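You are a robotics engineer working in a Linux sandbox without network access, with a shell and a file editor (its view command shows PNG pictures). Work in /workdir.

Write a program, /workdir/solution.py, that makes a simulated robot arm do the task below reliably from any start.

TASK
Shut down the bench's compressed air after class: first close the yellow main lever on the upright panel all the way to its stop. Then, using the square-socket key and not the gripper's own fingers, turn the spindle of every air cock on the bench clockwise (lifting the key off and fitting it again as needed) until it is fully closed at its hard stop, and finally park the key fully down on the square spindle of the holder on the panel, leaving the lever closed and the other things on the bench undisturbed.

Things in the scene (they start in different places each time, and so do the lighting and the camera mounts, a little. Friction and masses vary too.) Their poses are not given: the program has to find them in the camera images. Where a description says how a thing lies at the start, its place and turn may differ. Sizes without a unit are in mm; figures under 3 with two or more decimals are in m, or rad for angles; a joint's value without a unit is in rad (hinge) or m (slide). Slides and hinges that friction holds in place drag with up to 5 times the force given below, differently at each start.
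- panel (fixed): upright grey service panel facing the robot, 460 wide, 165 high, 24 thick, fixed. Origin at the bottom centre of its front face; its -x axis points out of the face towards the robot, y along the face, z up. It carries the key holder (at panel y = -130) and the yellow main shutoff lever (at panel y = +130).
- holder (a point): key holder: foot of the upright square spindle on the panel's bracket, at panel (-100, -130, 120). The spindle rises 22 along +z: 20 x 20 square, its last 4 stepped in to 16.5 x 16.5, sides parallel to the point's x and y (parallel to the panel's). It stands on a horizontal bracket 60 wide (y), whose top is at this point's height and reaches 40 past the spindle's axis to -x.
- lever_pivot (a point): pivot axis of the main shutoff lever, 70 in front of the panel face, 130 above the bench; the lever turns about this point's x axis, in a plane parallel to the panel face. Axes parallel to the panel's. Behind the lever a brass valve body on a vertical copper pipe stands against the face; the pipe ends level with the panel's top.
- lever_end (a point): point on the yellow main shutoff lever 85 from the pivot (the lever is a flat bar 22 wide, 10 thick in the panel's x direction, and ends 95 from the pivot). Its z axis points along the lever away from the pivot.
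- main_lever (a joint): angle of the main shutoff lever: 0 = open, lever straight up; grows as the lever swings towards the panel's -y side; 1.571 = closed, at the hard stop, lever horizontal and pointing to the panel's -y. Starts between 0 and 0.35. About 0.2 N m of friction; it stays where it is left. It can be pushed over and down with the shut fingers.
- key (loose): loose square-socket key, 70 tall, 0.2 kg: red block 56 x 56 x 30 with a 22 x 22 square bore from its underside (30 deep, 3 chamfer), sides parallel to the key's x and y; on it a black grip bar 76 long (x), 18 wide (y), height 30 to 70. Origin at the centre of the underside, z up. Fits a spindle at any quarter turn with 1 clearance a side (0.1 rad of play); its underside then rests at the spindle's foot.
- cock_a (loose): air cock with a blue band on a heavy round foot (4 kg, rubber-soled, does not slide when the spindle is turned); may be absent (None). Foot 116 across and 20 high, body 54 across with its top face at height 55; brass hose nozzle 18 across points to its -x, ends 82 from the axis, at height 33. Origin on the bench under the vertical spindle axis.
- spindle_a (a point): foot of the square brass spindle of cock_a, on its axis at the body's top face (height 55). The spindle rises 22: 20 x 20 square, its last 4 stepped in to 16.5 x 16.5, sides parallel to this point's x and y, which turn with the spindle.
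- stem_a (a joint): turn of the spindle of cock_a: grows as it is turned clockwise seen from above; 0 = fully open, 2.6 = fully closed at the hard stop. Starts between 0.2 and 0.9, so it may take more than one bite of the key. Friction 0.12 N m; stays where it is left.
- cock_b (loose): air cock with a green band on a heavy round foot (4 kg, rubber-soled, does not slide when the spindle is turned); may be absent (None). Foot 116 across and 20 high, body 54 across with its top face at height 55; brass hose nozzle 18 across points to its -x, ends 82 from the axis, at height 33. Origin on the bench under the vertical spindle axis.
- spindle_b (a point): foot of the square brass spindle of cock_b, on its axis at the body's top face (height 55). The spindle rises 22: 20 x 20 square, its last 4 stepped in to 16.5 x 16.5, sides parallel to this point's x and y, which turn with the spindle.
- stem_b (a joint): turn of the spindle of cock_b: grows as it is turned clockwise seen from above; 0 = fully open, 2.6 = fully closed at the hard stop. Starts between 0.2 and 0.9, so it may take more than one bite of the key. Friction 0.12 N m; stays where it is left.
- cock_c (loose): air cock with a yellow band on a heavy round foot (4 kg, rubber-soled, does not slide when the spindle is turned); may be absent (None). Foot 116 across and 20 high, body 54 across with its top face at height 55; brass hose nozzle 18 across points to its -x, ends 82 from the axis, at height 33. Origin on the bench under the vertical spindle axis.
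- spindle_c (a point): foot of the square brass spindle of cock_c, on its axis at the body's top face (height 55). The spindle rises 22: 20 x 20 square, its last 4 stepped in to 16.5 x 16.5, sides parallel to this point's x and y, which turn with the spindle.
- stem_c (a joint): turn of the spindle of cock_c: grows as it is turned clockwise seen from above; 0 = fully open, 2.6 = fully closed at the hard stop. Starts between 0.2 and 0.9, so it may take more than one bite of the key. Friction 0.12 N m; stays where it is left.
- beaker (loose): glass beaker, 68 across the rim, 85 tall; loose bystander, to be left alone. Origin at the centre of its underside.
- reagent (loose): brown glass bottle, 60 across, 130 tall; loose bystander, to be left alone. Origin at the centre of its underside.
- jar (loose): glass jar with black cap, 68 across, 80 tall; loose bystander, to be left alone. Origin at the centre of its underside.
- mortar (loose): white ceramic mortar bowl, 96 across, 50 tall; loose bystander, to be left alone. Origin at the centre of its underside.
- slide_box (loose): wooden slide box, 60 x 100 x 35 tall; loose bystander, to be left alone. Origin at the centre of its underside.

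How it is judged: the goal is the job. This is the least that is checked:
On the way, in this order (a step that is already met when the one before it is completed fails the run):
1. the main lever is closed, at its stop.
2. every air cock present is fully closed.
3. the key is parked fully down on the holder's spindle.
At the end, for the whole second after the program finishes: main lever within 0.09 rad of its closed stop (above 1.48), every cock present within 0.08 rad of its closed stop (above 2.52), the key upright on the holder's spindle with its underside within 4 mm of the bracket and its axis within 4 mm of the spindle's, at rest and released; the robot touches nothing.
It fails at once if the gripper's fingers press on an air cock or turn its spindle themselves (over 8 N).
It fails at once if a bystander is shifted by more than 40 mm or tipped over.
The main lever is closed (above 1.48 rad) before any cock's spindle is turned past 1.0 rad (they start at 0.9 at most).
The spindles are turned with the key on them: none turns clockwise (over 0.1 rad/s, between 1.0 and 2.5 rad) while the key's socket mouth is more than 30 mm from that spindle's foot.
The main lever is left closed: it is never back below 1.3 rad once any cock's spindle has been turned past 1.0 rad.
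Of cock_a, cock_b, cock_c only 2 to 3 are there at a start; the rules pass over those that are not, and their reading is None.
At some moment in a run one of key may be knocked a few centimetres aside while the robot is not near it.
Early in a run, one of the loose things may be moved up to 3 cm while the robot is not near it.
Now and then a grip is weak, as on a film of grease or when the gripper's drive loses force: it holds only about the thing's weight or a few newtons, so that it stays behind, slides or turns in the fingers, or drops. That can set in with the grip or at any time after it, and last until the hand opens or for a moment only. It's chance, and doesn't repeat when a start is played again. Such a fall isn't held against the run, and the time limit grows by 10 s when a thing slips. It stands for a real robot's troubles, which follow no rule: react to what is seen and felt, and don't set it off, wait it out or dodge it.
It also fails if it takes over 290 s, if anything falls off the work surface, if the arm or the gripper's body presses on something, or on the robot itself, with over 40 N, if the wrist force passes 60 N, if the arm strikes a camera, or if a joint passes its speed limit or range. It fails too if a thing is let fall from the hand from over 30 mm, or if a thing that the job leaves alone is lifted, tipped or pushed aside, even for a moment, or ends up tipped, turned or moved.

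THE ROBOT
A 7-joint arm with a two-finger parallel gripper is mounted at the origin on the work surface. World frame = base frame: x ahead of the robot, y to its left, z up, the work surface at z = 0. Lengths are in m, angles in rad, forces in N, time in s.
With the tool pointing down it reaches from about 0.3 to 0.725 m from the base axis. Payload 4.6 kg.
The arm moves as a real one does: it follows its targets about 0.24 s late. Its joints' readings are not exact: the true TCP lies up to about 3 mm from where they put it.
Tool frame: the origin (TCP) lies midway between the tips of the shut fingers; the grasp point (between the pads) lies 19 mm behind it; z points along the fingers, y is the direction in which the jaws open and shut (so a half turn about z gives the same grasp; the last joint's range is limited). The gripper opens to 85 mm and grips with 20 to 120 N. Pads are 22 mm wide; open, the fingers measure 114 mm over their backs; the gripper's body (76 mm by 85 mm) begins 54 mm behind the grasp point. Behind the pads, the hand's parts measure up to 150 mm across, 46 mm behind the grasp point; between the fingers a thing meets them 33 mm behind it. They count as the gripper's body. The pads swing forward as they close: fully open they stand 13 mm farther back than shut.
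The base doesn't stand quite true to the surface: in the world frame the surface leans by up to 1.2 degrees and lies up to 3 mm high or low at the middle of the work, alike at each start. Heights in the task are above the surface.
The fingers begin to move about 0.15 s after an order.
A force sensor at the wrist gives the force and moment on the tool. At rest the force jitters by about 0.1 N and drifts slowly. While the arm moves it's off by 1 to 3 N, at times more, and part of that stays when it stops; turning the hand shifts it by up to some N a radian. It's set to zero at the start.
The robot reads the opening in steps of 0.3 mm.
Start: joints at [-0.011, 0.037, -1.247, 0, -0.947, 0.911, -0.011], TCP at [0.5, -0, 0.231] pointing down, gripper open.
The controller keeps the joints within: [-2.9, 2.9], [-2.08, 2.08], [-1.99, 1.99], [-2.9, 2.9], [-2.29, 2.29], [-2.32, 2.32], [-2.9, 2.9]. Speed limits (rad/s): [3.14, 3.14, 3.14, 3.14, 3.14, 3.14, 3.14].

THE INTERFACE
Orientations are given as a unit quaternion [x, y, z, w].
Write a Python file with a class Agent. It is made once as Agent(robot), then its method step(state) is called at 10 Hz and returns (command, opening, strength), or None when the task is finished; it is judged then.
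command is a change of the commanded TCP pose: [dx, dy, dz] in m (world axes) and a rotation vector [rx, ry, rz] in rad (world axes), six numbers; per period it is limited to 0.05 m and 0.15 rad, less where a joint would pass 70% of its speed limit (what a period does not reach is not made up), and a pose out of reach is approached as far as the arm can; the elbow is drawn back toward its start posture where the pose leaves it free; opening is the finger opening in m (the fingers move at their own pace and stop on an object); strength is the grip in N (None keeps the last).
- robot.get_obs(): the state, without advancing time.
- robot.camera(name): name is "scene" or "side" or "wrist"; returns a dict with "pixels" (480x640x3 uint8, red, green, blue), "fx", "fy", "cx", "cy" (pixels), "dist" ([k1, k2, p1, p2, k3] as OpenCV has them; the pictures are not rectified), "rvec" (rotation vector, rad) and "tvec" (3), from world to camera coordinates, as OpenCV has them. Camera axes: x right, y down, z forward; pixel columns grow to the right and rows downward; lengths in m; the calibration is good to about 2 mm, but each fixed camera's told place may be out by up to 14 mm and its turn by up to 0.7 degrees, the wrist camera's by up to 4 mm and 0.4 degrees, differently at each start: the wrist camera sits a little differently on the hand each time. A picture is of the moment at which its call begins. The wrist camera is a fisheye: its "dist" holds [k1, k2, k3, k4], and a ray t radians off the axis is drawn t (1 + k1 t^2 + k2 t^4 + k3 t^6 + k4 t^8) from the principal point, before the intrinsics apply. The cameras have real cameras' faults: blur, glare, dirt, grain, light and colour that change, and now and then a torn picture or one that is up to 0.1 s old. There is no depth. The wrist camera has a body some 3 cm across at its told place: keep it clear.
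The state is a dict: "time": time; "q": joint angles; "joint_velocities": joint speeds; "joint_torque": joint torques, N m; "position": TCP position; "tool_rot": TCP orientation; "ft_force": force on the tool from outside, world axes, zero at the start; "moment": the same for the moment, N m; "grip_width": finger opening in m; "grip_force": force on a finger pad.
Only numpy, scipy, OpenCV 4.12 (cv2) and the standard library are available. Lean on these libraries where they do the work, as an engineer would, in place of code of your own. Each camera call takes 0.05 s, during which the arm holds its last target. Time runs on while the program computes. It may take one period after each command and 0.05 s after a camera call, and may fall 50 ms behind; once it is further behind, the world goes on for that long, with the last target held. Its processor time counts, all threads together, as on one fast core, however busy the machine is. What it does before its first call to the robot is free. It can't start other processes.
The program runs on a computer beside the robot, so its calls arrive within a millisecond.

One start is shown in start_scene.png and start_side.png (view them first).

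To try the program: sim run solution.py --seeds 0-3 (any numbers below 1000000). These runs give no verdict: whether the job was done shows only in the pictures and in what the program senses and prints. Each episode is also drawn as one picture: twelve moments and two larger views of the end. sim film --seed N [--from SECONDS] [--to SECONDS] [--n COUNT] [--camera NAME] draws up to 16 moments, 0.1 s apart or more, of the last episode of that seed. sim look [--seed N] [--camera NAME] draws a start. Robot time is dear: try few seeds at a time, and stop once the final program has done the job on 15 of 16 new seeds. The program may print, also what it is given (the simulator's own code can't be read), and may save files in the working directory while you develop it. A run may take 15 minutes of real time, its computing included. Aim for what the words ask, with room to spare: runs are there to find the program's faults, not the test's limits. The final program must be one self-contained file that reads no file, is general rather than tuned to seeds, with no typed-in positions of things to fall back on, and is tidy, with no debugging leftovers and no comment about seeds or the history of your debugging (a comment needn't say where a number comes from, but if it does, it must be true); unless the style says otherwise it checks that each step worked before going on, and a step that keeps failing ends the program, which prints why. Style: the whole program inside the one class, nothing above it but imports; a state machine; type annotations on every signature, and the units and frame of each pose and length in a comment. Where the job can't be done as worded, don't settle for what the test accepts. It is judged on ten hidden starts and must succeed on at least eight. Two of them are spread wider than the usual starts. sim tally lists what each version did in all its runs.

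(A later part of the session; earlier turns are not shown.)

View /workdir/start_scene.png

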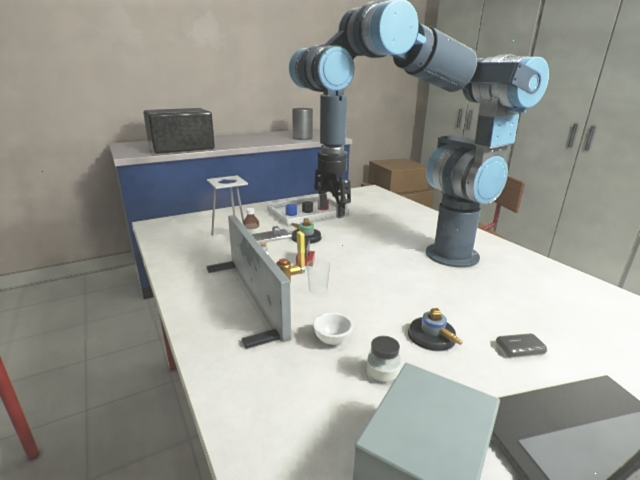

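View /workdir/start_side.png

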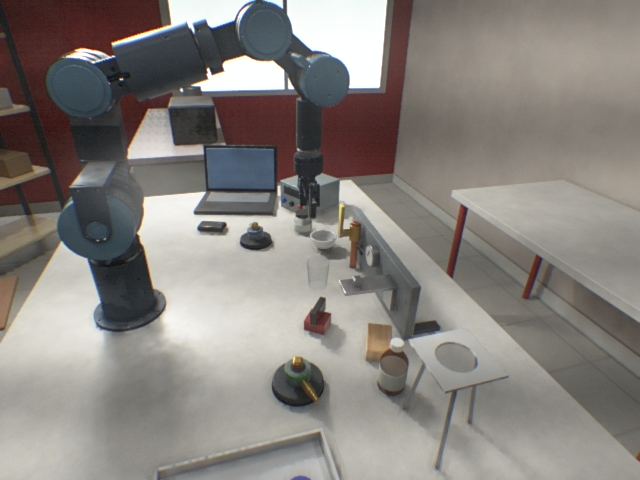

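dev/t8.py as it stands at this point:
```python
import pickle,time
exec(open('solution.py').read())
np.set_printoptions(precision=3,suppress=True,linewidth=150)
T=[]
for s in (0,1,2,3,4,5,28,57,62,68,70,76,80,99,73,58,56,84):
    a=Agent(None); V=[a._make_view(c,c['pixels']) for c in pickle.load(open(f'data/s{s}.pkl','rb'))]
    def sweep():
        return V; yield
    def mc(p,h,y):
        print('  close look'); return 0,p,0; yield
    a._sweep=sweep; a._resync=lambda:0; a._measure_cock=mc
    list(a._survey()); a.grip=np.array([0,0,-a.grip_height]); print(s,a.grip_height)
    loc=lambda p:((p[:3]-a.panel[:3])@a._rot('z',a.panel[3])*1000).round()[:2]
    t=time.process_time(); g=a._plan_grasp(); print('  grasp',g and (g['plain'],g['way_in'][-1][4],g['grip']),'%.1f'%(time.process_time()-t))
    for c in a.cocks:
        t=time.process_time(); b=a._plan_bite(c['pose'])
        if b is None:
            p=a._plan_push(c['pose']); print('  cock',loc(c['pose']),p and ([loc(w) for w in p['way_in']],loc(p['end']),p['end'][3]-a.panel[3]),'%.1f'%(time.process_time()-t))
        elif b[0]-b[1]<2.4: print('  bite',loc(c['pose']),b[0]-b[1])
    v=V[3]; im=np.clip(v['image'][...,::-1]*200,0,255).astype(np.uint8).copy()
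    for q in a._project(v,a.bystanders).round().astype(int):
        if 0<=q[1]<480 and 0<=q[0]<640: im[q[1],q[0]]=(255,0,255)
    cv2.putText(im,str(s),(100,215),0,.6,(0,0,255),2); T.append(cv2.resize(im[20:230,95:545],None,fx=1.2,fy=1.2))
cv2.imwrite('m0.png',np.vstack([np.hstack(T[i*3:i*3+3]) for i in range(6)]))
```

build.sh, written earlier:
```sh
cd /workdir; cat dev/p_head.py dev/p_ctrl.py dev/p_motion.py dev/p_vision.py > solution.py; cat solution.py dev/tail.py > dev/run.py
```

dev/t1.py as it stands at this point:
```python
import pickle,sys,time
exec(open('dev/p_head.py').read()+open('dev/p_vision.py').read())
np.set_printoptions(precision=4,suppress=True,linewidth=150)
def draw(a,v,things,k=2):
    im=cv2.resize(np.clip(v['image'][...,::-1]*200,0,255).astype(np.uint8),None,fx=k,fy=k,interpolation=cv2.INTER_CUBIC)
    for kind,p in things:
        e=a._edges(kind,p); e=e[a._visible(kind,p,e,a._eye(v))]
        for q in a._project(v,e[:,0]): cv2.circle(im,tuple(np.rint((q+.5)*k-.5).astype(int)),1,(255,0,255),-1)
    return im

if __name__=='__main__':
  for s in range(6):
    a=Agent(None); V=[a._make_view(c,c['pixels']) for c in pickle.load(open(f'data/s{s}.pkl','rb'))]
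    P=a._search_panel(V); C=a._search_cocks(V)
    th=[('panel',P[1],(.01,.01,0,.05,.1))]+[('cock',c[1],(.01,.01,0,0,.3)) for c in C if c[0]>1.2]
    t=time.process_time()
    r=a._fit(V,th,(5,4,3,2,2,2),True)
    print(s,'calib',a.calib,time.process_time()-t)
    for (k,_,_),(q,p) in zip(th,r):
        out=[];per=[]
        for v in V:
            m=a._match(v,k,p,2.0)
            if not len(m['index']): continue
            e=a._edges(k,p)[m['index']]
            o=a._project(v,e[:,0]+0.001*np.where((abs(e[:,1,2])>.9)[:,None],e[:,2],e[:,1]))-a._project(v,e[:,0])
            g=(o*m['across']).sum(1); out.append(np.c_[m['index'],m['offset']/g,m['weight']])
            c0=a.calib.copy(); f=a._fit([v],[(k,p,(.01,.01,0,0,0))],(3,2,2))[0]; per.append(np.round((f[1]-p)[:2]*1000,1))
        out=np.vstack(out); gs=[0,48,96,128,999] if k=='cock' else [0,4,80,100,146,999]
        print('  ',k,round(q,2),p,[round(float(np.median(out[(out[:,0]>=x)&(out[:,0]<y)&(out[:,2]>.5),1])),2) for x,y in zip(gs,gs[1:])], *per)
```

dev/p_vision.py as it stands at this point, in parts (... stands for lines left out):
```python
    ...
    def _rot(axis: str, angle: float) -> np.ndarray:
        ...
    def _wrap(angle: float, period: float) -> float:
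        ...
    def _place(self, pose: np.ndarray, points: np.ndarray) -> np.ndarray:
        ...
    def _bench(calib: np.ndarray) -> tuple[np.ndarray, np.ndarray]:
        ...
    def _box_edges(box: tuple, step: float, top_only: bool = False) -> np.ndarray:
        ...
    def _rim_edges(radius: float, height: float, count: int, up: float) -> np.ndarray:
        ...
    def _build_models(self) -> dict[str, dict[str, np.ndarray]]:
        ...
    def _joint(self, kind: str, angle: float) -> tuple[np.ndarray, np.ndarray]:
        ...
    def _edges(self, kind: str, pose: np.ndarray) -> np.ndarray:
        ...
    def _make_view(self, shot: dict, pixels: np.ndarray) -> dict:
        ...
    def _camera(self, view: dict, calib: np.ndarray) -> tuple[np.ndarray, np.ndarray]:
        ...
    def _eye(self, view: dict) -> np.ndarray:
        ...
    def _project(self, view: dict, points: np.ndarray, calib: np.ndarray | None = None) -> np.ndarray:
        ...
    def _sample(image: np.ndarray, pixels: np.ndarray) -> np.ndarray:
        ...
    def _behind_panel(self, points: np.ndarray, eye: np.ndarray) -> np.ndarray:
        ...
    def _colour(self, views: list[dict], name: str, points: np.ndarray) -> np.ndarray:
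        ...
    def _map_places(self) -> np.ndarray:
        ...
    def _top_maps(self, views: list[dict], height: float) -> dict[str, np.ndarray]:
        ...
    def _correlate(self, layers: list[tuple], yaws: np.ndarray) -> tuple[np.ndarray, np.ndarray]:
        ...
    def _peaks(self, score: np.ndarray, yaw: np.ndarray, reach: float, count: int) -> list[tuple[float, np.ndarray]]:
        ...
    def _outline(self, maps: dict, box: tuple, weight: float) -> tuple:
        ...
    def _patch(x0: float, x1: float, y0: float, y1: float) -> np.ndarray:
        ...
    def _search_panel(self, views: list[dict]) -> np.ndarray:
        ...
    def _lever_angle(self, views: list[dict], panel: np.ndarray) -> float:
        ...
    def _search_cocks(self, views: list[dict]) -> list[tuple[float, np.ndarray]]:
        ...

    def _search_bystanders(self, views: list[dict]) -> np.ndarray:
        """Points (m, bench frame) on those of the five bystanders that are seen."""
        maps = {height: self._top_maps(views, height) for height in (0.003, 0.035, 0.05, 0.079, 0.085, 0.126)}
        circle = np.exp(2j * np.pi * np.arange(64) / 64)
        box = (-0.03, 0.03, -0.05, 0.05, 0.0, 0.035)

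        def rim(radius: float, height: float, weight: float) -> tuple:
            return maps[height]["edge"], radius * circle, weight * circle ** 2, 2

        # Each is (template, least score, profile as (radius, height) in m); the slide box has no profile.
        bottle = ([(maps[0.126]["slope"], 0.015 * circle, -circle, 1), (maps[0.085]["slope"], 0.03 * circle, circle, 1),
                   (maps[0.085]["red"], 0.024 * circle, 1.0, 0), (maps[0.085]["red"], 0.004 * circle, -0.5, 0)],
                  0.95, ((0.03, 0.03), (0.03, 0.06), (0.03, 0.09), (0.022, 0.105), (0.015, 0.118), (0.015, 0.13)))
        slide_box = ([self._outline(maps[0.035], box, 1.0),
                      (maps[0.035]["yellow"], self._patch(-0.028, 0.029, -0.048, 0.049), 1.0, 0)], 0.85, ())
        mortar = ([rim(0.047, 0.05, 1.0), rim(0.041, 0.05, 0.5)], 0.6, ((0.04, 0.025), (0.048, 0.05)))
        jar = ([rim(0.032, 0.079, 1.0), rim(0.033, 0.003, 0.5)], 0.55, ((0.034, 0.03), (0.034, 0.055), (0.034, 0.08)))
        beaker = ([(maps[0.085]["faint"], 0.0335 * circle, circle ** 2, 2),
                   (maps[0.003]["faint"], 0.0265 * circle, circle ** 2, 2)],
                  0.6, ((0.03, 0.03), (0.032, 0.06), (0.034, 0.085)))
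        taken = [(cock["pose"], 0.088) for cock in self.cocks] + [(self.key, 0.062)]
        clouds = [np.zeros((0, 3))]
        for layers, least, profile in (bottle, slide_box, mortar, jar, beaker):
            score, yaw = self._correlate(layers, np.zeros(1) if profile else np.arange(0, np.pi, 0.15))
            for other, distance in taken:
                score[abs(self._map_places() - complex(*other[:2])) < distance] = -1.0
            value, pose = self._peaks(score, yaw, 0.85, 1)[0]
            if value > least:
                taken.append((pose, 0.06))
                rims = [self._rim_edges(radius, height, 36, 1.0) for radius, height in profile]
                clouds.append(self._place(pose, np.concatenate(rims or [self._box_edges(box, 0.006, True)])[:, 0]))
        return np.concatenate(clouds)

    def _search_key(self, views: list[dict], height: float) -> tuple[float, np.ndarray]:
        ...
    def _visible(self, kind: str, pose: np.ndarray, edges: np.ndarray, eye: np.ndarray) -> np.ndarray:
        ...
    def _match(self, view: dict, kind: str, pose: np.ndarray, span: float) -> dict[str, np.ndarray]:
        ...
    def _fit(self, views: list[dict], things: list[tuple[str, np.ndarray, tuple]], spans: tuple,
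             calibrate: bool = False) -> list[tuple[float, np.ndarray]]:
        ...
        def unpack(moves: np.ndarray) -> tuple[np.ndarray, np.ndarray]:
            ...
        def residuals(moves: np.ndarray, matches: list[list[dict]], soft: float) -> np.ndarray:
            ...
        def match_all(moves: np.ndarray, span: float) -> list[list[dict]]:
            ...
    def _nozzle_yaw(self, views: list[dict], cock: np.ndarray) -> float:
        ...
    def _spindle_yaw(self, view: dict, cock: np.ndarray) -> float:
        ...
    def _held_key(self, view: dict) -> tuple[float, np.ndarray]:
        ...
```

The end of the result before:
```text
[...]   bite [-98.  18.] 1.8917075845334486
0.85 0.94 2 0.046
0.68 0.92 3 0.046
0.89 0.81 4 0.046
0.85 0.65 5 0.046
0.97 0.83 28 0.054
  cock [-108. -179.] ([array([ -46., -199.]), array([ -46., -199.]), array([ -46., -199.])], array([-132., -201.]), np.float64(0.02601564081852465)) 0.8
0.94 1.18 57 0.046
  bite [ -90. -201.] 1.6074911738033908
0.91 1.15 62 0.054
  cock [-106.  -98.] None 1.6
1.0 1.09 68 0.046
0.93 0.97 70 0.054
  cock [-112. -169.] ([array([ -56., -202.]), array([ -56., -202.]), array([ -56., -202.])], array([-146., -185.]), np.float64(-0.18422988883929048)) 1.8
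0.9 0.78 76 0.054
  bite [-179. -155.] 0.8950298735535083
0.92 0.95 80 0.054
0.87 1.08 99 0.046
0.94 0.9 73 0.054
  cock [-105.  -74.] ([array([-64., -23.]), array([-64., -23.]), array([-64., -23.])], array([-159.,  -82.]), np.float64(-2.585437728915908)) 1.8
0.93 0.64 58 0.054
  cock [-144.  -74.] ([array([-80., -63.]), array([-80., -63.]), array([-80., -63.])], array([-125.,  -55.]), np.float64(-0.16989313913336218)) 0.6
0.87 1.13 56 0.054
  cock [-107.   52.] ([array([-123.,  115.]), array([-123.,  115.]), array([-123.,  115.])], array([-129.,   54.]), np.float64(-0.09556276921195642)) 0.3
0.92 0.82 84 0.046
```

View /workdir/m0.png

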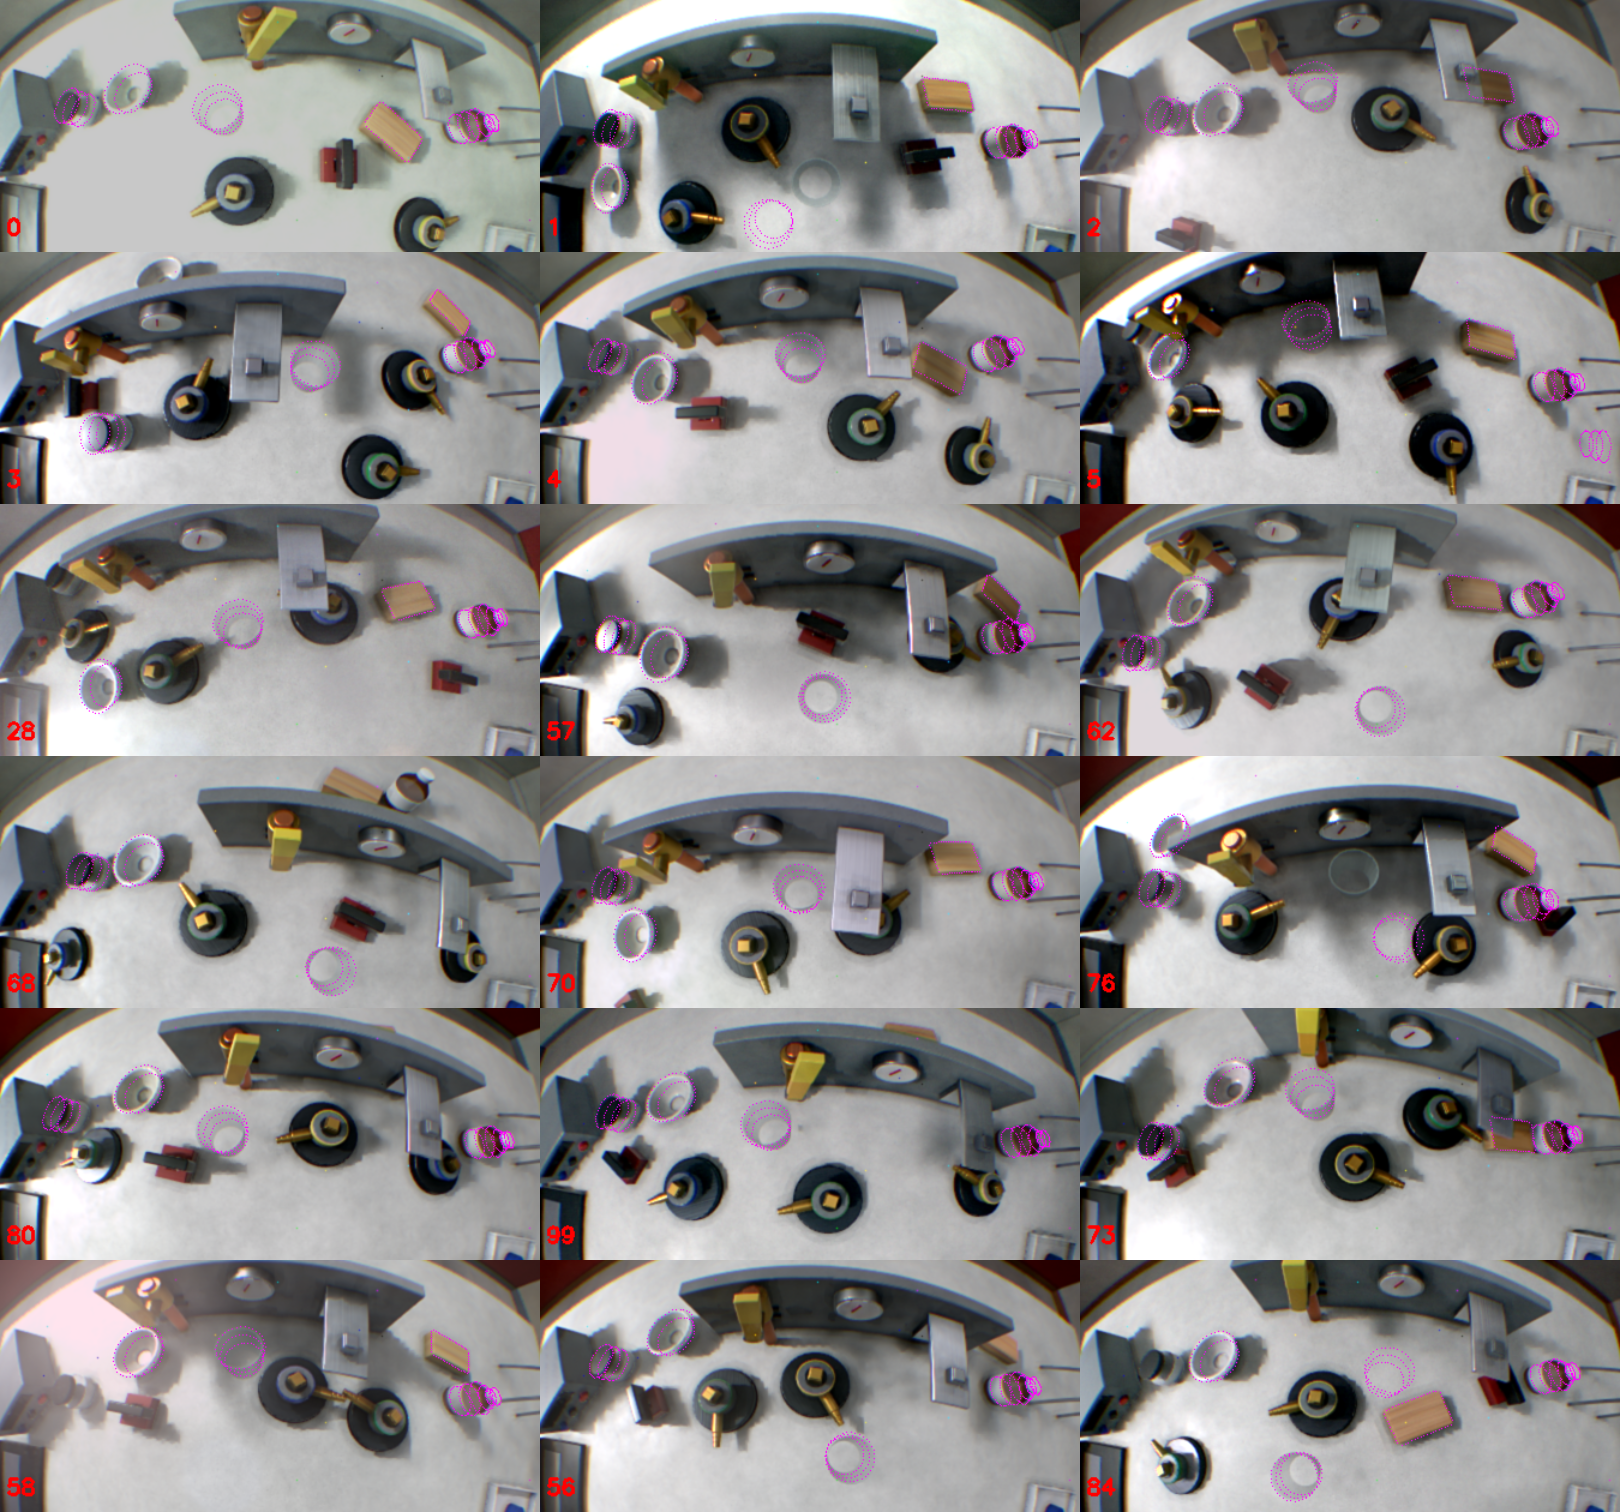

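```bash
cd /workdir; python3 - <<'E'
s=open('dev/p_vision.py').read()
s=s.replace('''        def rim(radius: float, height: float, weight: float) -> tuple:
            return maps[height]["edge"], radius''','''        def rim(radius: float, height: float, weight: float, name: str = "edge") -> tuple:
            return maps[height][name], radius''')
s=s.replace('''[(maps[0.085]["faint"], 0.0335 * circle, circle ** 2, 2),
                   (maps[0.003]["faint"], 0.0265 * circle, circle ** 2, 2)],
                  0.6,''','''[rim(radius, height, 0.5, name) for radius, height in ((0.0335, 0.085), (0.0265, 0.003))
                   for name in ("edge", "faint")],
                  0.5,''')
open('dev/p_vision.py','w').write(s)
E
sh dev/build.sh; OMP_NUM_THREADS=1 OPENBLAS_NUM_THREADS=1 python3 dev/t8.py >/dev/null; sim run dev/run.py --seeds 1,28,73,76
```

View /workdir/m0.png

```text
seed 1: ran (167.28 s, 4.18 s of it while the program computed)
  peaks (forces smoothed over 0.04 s; joint_speed as a share of its limit): {'wrist_N': 31.37, 'joint_speed': 0.49}
  printed:
    0 survey -> close_lever [0.637  0.0635 0.     0.0071 0.1729] calib [-0.0005  0.0019 -0.0006 -0.0007 -0.0051  0.0021 -0.0018  0.0088  0.0012] cocks [[-0.098, 0.018], [-0.236, 0.149]]
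    14 close_lever -> find_key 1.536
    30 find_key -> grasp_key [ 0.4994 -0.1984  0.      1.815   0.    ] (0.88, array([ 0.4994, -0.1984,  0.    ,  1.815 ,  0.    ]))
    34 grasp_key -> choose [-0.     0.    -0.054] [ 0.0006  0.0007 -0.0542  0.0086]
    48 choose -> look_at_cock 
    48 look_at_cock -> fit_key [0.5388 0.0803 0.     0.56   0.7091] sup 0.82 stops 0 bite [-0.1491 -1.902 ] held (0.79, array([ 0.1, -0.3, -0.5, -6.8]))
    52 fit_key -> turn at 0.053798045523994205 off [ -1.3  -1.3  -1.2 -70.6]
    75 turn -> look_at_cock peakM 0.34
    84 look_at_cock -> fit_key [0.5388 0.0799 0.     0.54   2.3013] sup 0.84 stops 0 bite [-0.1905 -0.8892] held (0.83, array([-0.5,  0.1, -0.3, 17.5]))
    85 fit_key -> turn at 0.05377319390518737 off [ -1.5  -0.5  -1.2 -70.5]
    107 turn -> look_at_cock peakM 0.51
    114 look_at_cock -> choose [0.5388 0.0801 0.     0.54   2.6   ] sup 0.88 stops 1 bite [-0.1905 -0.8892] held (0.75, array([-0.6, -0.2, -1.2, 10.7]))
    115 choose -> look_at_cock 
    115 look_at_cock -> fit_key [0.3993 0.2115 0.     1.4    0.874 ] sup 0.87 stops 0 bite [ 2.0968 -0.0292] held (0.73, array([ 0.2, -0.1, -0. , -5.6]))
    119 fit_key -> turn at 0.05075559566351586 off [ 0.6 -0.1 -4.2  0. ]
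    130 turn -> look_at_cock peakM 0.62
    138 look_at_cock -> choose [0.399  0.2115 0.     1.4    2.592 ] sup 0.89 stops 1 bite [ 2.0968 -0.0292] held (0.75, array([-0.3,  0.1,  1.3, -1.1]))
    140 choose -> park_key 
    140 park_key -> check_end at  off [ -2.3  -0.3   0.2 129.8]
    162 check_end -> done [ 0.5379 -0.0679  0.12    0.0071  0.    ] (0.8, array([ 0.5364, -0.0668,  0.12  ,  0.1022,  0.    ]))
    /workdir/data/r_218125165.pkl
seed 28: ran (281.38 s, 6.38 s of it while the program computed)
  peaks (forces smoothed over 0.04 s; joint_speed as a share of its limit): {'wrist_N': 30.93, 'joint_speed': 0.49}
  printed:
    0 survey -> close_lever [0.674  0.0839 0.     0.0324 0.0944] calib [ 0.0008 -0.0011 -0.001   0.0049 -0.004   0.0066 -0.0054  0.0025  0.0006] cocks [[-0.108, -0.179], [-0.199, 0.093], [-0.09, 0.282]]
    14 close_lever -> find_key 1.547
    29 find_key -> grasp_key [ 0.4862 -0.3472  0.      1.5744  0.    ] (0.86, array([ 0.4862, -0.3472,  0.    ,  1.5744,  0.    ]))
    34 grasp_key -> choose [-0.     0.    -0.054] [-0.0003  0.0009 -0.0537  0.0265]
    48 choose -> look_at_cock 
    48 look_at_cock -> make_room [ 0.5715 -0.0989  0.      1.78    0.7797] sup 0.83 stops 0 bite None held (0.77, array([  0.3,   0. ,  -1. , -15.6]))
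    52 s: a cock stands too close to the panel's fittings for the key and is slid clear
    52 make_room -> look_at_cock 
    73 s: the key shifted in the fingers
    70 look_at_cock -> set_down [ 0.5535 -0.0999  0.      1.1     0.1071] sup 0.53 stops 0 bite None held (0.36, array([   8.9,    0.2,    6.6, -121.5]))
    73 set_down -> find_key 
    85 find_key -> grasp_key [0.3099 0.0436 0.     0.9942 0.    ] (0.77, array([0.3099, 0.0436, 0.    , 0.9942, 0.    ]))
    89 grasp_key -> choose [ 0.     0.    -0.054] [-0.0007  0.0003 -0.0573  0.0144]
    101 choose -> look_at_cock 
    101 look_at_cock -> fit_key [0.4715 0.1699 0.     2.06   0.7348] sup 0.68 stops 0 bite [ 1.3252 -0.94  ] held (0.79, array([-0.6,  0.3,  0.6, -2.1]))
    103 fit_key -> turn at 0.05648259402961644 off [ 0.7  0.2  1.5 -0.4]
    112 turn -> look_at_cock peakM 0.39
    120 look_at_cock -> choose [0.4716 0.1698 0.     2.06   2.6103] sup 0.75 stops 1 bite [ 1.3252 -0.94  ] held (0.77, array([ -0.1,   0.2,  -0.3, -11.3]))
    122 choose -> look_at_cock 
    122 look_at_cock -> fit_key [0.5757 0.3616 0.     1.6    0.5661] sup 0.84 stops 0 bite [ 1.0339 -1.4   ] held (0.78, array([-0.9,  0.1,  0.3,  3.4]))
    126 fit_key -> turn at 0.05687218587390721 off [ 0.3  0.2  1.9 -0. ]
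    136 turn -> look_at_cock peakM 0.66
    145 look_at_cock -> choose [0.5765 0.3615 0.     1.58   2.6003] sup 0.82 stops 1 bite [ 1.0339 -1.4   ] held (0.79, array([  0.1,   0.5,  -0.5, -12.1]))
    146 choose -> look_at_cock 
    146 look_at_cock -> make_room [ 0.5536 -0.0995  0.      1.46    0.4805] sup 0.77 stops 0 bite None held (0.79, array([-0.1,  0.2, -0.3, -0.6]))
    150 s: a cock stands too close to the panel's fittings for the key and is slid clear
    150 make_room -> look_at_cock 
    170 s: the key shifted in the fingers
    167 look_at_cock -> set_down [ 0.5534 -0.0996  0.      1.1     0.1293] sup 0.54 stops 0 bite None held (0.33, array([  12.6,    0.6,    7.8, -118.9]))
    170 set_down -> find_key 
    182 find_key -> grasp_key [0.3664 0.0296 0.     0.9875 0.    ] (0.75, array([0.3664, 0.0296, 0.    , 0.9875, 0.    ]))
    185 grasp_key -> choose [ 0.     0.    -0.054] [-0.0011  0.0005 -0.0574  0.014 ]
    197 choose -> look_at_cock 
    197 look_at_cock -> make_room [ 0.5536 -0.0995  0.      1.68    0.6858] sup 0.82 stops 0 bite None held (0.75, array([ 0. , -0.1,  0.1, -2.1]))
    199 s: a cock stands too close to the panel's fittings for the key and is slid clear
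    199 make_room -> look_at_cock 
    220 s: the key shifted in the fingers
    216 look_at_cock -> set_down [ 0.5533 -0.0998  0.      1.06    0.0876] sup 0.53 stops 0 bite None held (0.31, array([  12.4,    0.3,    8.5, -121.7]))
    220 set_down -> find_key 
    231 find_key -> grasp_key [0.3661 0.0296 0.     0.9937 0.    ] (0.76, array([0.3661, 0.0296, 0.    , 0.9937, 0.    ]))
    235 grasp_key -> choose [ 0.     0.    -0.054] [-0.0011  0.0004 -0.0569  0.0177]
    247 choose -> look_at_cock 
    247 look_at_cock -> make_room [ 0.5536 -0.0996  0.      1.6     0.6159] sup 0.84 stops 0 bite None held (0.77, array([ 0.1, -0. , -0.3, -4.9]))
    249 s: a cock stands too close to the panel's fittings for the key and is slid clear
    249 make_room -> look_at_cock 
    264 look_at_cock -> fit_key [ 0.4974 -0.0966  0.      4.38    0.2493] sup 0.80 stops 0 bite [ 0.9891 -1.7616] held (0.79, array([ 0.1,  0.2, -0.5, -4.6]))
    267 fit_key -> turn at 0.05726709262715513 off [ 0.3 -0.   2.3 -6.8]
    /workdir/data/r_218125044.pkl
seed 73: ran (154.9 s, 6.0 s of it while the program computed)
  peaks (forces smoothed over 0.04 s; joint_speed as a share of its limit): {'wrist_N': 28.71, 'joint_speed': 0.49}
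  printed:
    0 survey -> close_lever [ 0.6889 -0.0908  0.     -0.0977  0.1452] calib [ 0.0015 -0.0013 -0.0018  0.0011 -0.0092  0.0075 -0.0083 -0.0021  0.0013] cocks [[-0.216, 0.054], [-0.105, -0.074]]
    14 close_lever -> find_key 1.575
    29 find_key -> grasp_key [0.5055 0.3154 0.     1.8769 0.    ] (0.86, array([0.5055, 0.3154, 0.    , 1.8769, 0.    ]))
    33 grasp_key -> choose [ 0.     0.    -0.054] [-0.0032 -0.0002 -0.0548 -0.0114]
    48 choose -> look_at_cock 
    49 look_at_cock -> fit_key [ 0.4795 -0.016   0.      1.22    0.278 ] sup 0.89 stops 0 bite [ 0.942 -1.78 ] held (0.79, array([ 1.5,  0. , -1.8, 22.3]))
    51 fit_key -> turn at 0.05543846681381918 off [ 0.3 -0.   0.4 -0.2]
    61 turn -> look_at_cock peakM 0.54
    70 look_at_cock -> choose [ 0.4791 -0.0162  0.      1.2     2.5909] sup 0.93 stops 1 bite [ 0.942 -1.78 ] held (0.77, array([ 1.5,  0.1, -0.5, 28.8]))
    72 choose -> look_at_cock 
    72 look_at_cock -> make_room [ 0.5773 -0.155   0.      5.72    0.6879] sup 0.90 stops 0 bite None held (0.8, array([ 1.4, -0. , -2. , 21.7]))
    75 s: a cock stands too close to the panel's fittings for the key and is slid clear
    75 make_room -> look_at_cock 
    105 s: the key shifted in the fingers
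    100 look_at_cock -> set_down [ 0.489  -0.1986  0.      5.72    0.6879] sup 0.19 stops 0 bite None held (0.06, array([ 4.1, -2. ,  0. , 24.6]))
    105 set_down -> find_key 
    116 find_key -> grasp_key [ 0.247  -0.2053  0.      0.8296  0.    ] (0.86, array([ 0.247 , -0.2053,  0.    ,  0.8296,  0.    ]))
    132 s: the key left the hand
    120 grasp_key -> find_key [ 0.     0.    -0.054] [-0.0014 -0.0005 -0.0565  0.0068]
    132 find_key -> grasp_key [ 0.247  -0.2057  0.      0.838   0.    ] (0.89, array([ 0.247 , -0.2057,  0.    ,  0.838 ,  0.    ]))
    135 grasp_key -> choose [ 0.     0.    -0.054] [-0.001  -0.0005 -0.0565  0.0086]
    148 choose -> look_at_cock 
    150 s: a cock is not clearly seen
    148 look_at_cock -> look_at_cock [ 0.489  -0.1986  0.      5.72    0.6879] sup 0.18 stops 0 bite [ 0.3197 -1.9924] held (0.82, array([-0.3,  0.4, -1.8, -4.7]))
    151 s: a cock is not clearly seen
    150 look_at_cock -> look_at_cock [ 0.489  -0.1986  0.      5.72    0.6879] sup 0.16 stops 0 bite [ 0.3197 -1.9924] held (0.82, array([-0.3,  0.3, -1.6, -4.7]))
    152 s: a cock is not clearly seen
    151 look_at_cock -> look_at_cock [ 0.489  -0.1986  0.      5.72    0.6879] sup 0.17 stops 0 bite [ 0.3197 -1.9924] held (0.82, array([-0.3,  0.3, -1.5, -4.6]))
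    153 s: a cock is not clearly seen
    Gave up in state look_at_cock at 153 s: a cock is not clearly seen, 4 times
    /workdir/data/r_218125045.pkl
seed 76: ran (217.9 s, 3.55 s of it while the program computed)
  peaks (forces smoothed over 0.04 s; joint_speed as a share of its limit): {'wrist_N': 35.29, 'joint_speed': 0.49}
  printed:
    0 survey -> close_lever [0.6055 0.0009 0.     0.1033 0.1639] calib [-0.0001  0.0004 -0.0015 -0.0053 -0.0039  0.0056 -0.0047  0.0057  0.0015] cocks [[-0.179, -0.155], [-0.107, 0.183]]
    14 close_lever -> find_key 1.557
    29 find_key -> grasp_key [ 0.5599 -0.4323  0.      2.2414  0.    ] (0.96, array([ 0.5599, -0.4323,  0.    ,  2.2414,  0.    ]))
    34 grasp_key -> choose [-0.     0.    -0.054] [-0.0006  0.0007 -0.0536  0.002 ]
    47 choose -> look_at_cock 
    47 look_at_cock -> fit_key [ 0.444  -0.171   0.      5.48    0.5443] sup 0.86 stops 0 bite [-1.3475 -2.2676] held (0.85, array([ -1.8,   0.1,   0.2, -36.8]))
    50 fit_key -> turn at 0.05210495855411796 off [-0.2 -0.3 -2.9 -0.2]
    64 turn -> look_at_cock peakM 0.67
    71 look_at_cock -> fit_key [ 0.4437 -0.171   0.      5.46    1.2737] sup 0.90 stops 0 bite [-0.5261 -2.2524] held (0.81, array([ 0.4, -0.1,  1.1, -7.8]))
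    98 s: the key did not go onto the spindle
    72 fit_key -> look_at_cock at 0.15801250181432636 off [   1.5    0.3   14.8 -408.2]
    98 look_at_cock -> fit_key [ 0.4439 -0.1709  0.      5.48    1.2934] sup 0.88 stops 0 bite [-0.5258 -2.2324] held (0.85, array([-0.3, -0.3, -0.7,  1.2]))
    124 s: the key did not go onto the spindle
    99 fit_key -> set_down at 0.15801679275798597 off [   1.4    0.    14.8 -407.9]
    124 set_down -> find_key 
    133 find_key -> grasp_key [ 0.2607 -0.2037  0.      2.2145  0.    ] (0.84, array([ 0.2607, -0.2037,  0.    ,  2.2145,  0.    ]))
    137 grasp_key -> choose [-0.     0.    -0.054] [-0.0005  0.0005 -0.0579 -0.0025]
    149 choose -> look_at_cock 
    149 look_at_cock -> fit_key [ 0.4439 -0.1709  0.      5.48    1.3023] sup 0.86 stops 0 bite [-0.5347 -2.2324] held (0.92, array([-0.7, -0.1, -1.8,  5. ]))
    151 fit_key -> turn at 0.05760434081450661 off [-0.1 -0.4  2.6 -0.2]
    163 turn -> look_at_cock peakM 0.91
    172 look_at_cock -> choose [ 0.4437 -0.1711  0.      5.46    2.6044] sup 0.85 stops 1 bite [-0.5347 -2.2324] held (0.72, array([ 0.2,  0.1,  0.3, -4.8]))
    174 choose -> look_at_cock 
    174 look_at_cock -> fit_key [0.4802 0.1715 0.     1.88   0.3095] sup 0.93 stops 0 bite [ 1.5705 -1.12  ] held (0.81, array([ 0.2, -0.1,  0.4, -1.2]))
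    179 fit_key -> turn at 0.056641796381789795 off [ 0.4 -0.   1.6  0.8]
    189 turn -> look_at_cock peakM 0.91
    198 look_at_cock -> choose [0.4797 0.1713 0.     1.88   2.605 ] sup 0.91 stops 1 bite [ 1.5705 -1.12  ] held (0.89, array([-0.3,  0. , -0.8,  2.3]))
    200 choose -> park_key 
    200 park_key -> check_end at  off [0.1 0.1 3.5 0.1]
    213 check_end -> done [ 0.5195 -0.1398  0.12   -1.4675  0.    ] (0.68, array([ 0.5198, -0.1399,  0.12  ,  1.6888,  0.    ]))
    /workdir/data/r_218125044.pkl
seed 1 drawn, picture: /workdir/pics/film_28_1.png
seed 28 drawn, picture: /workdir/pics/film_28_28.png
seed 73 drawn, picture: /workdir/pics/film_28_73.png
seed 76 drawn, picture: /workdir/pics/film_28_76.png
4 run
```

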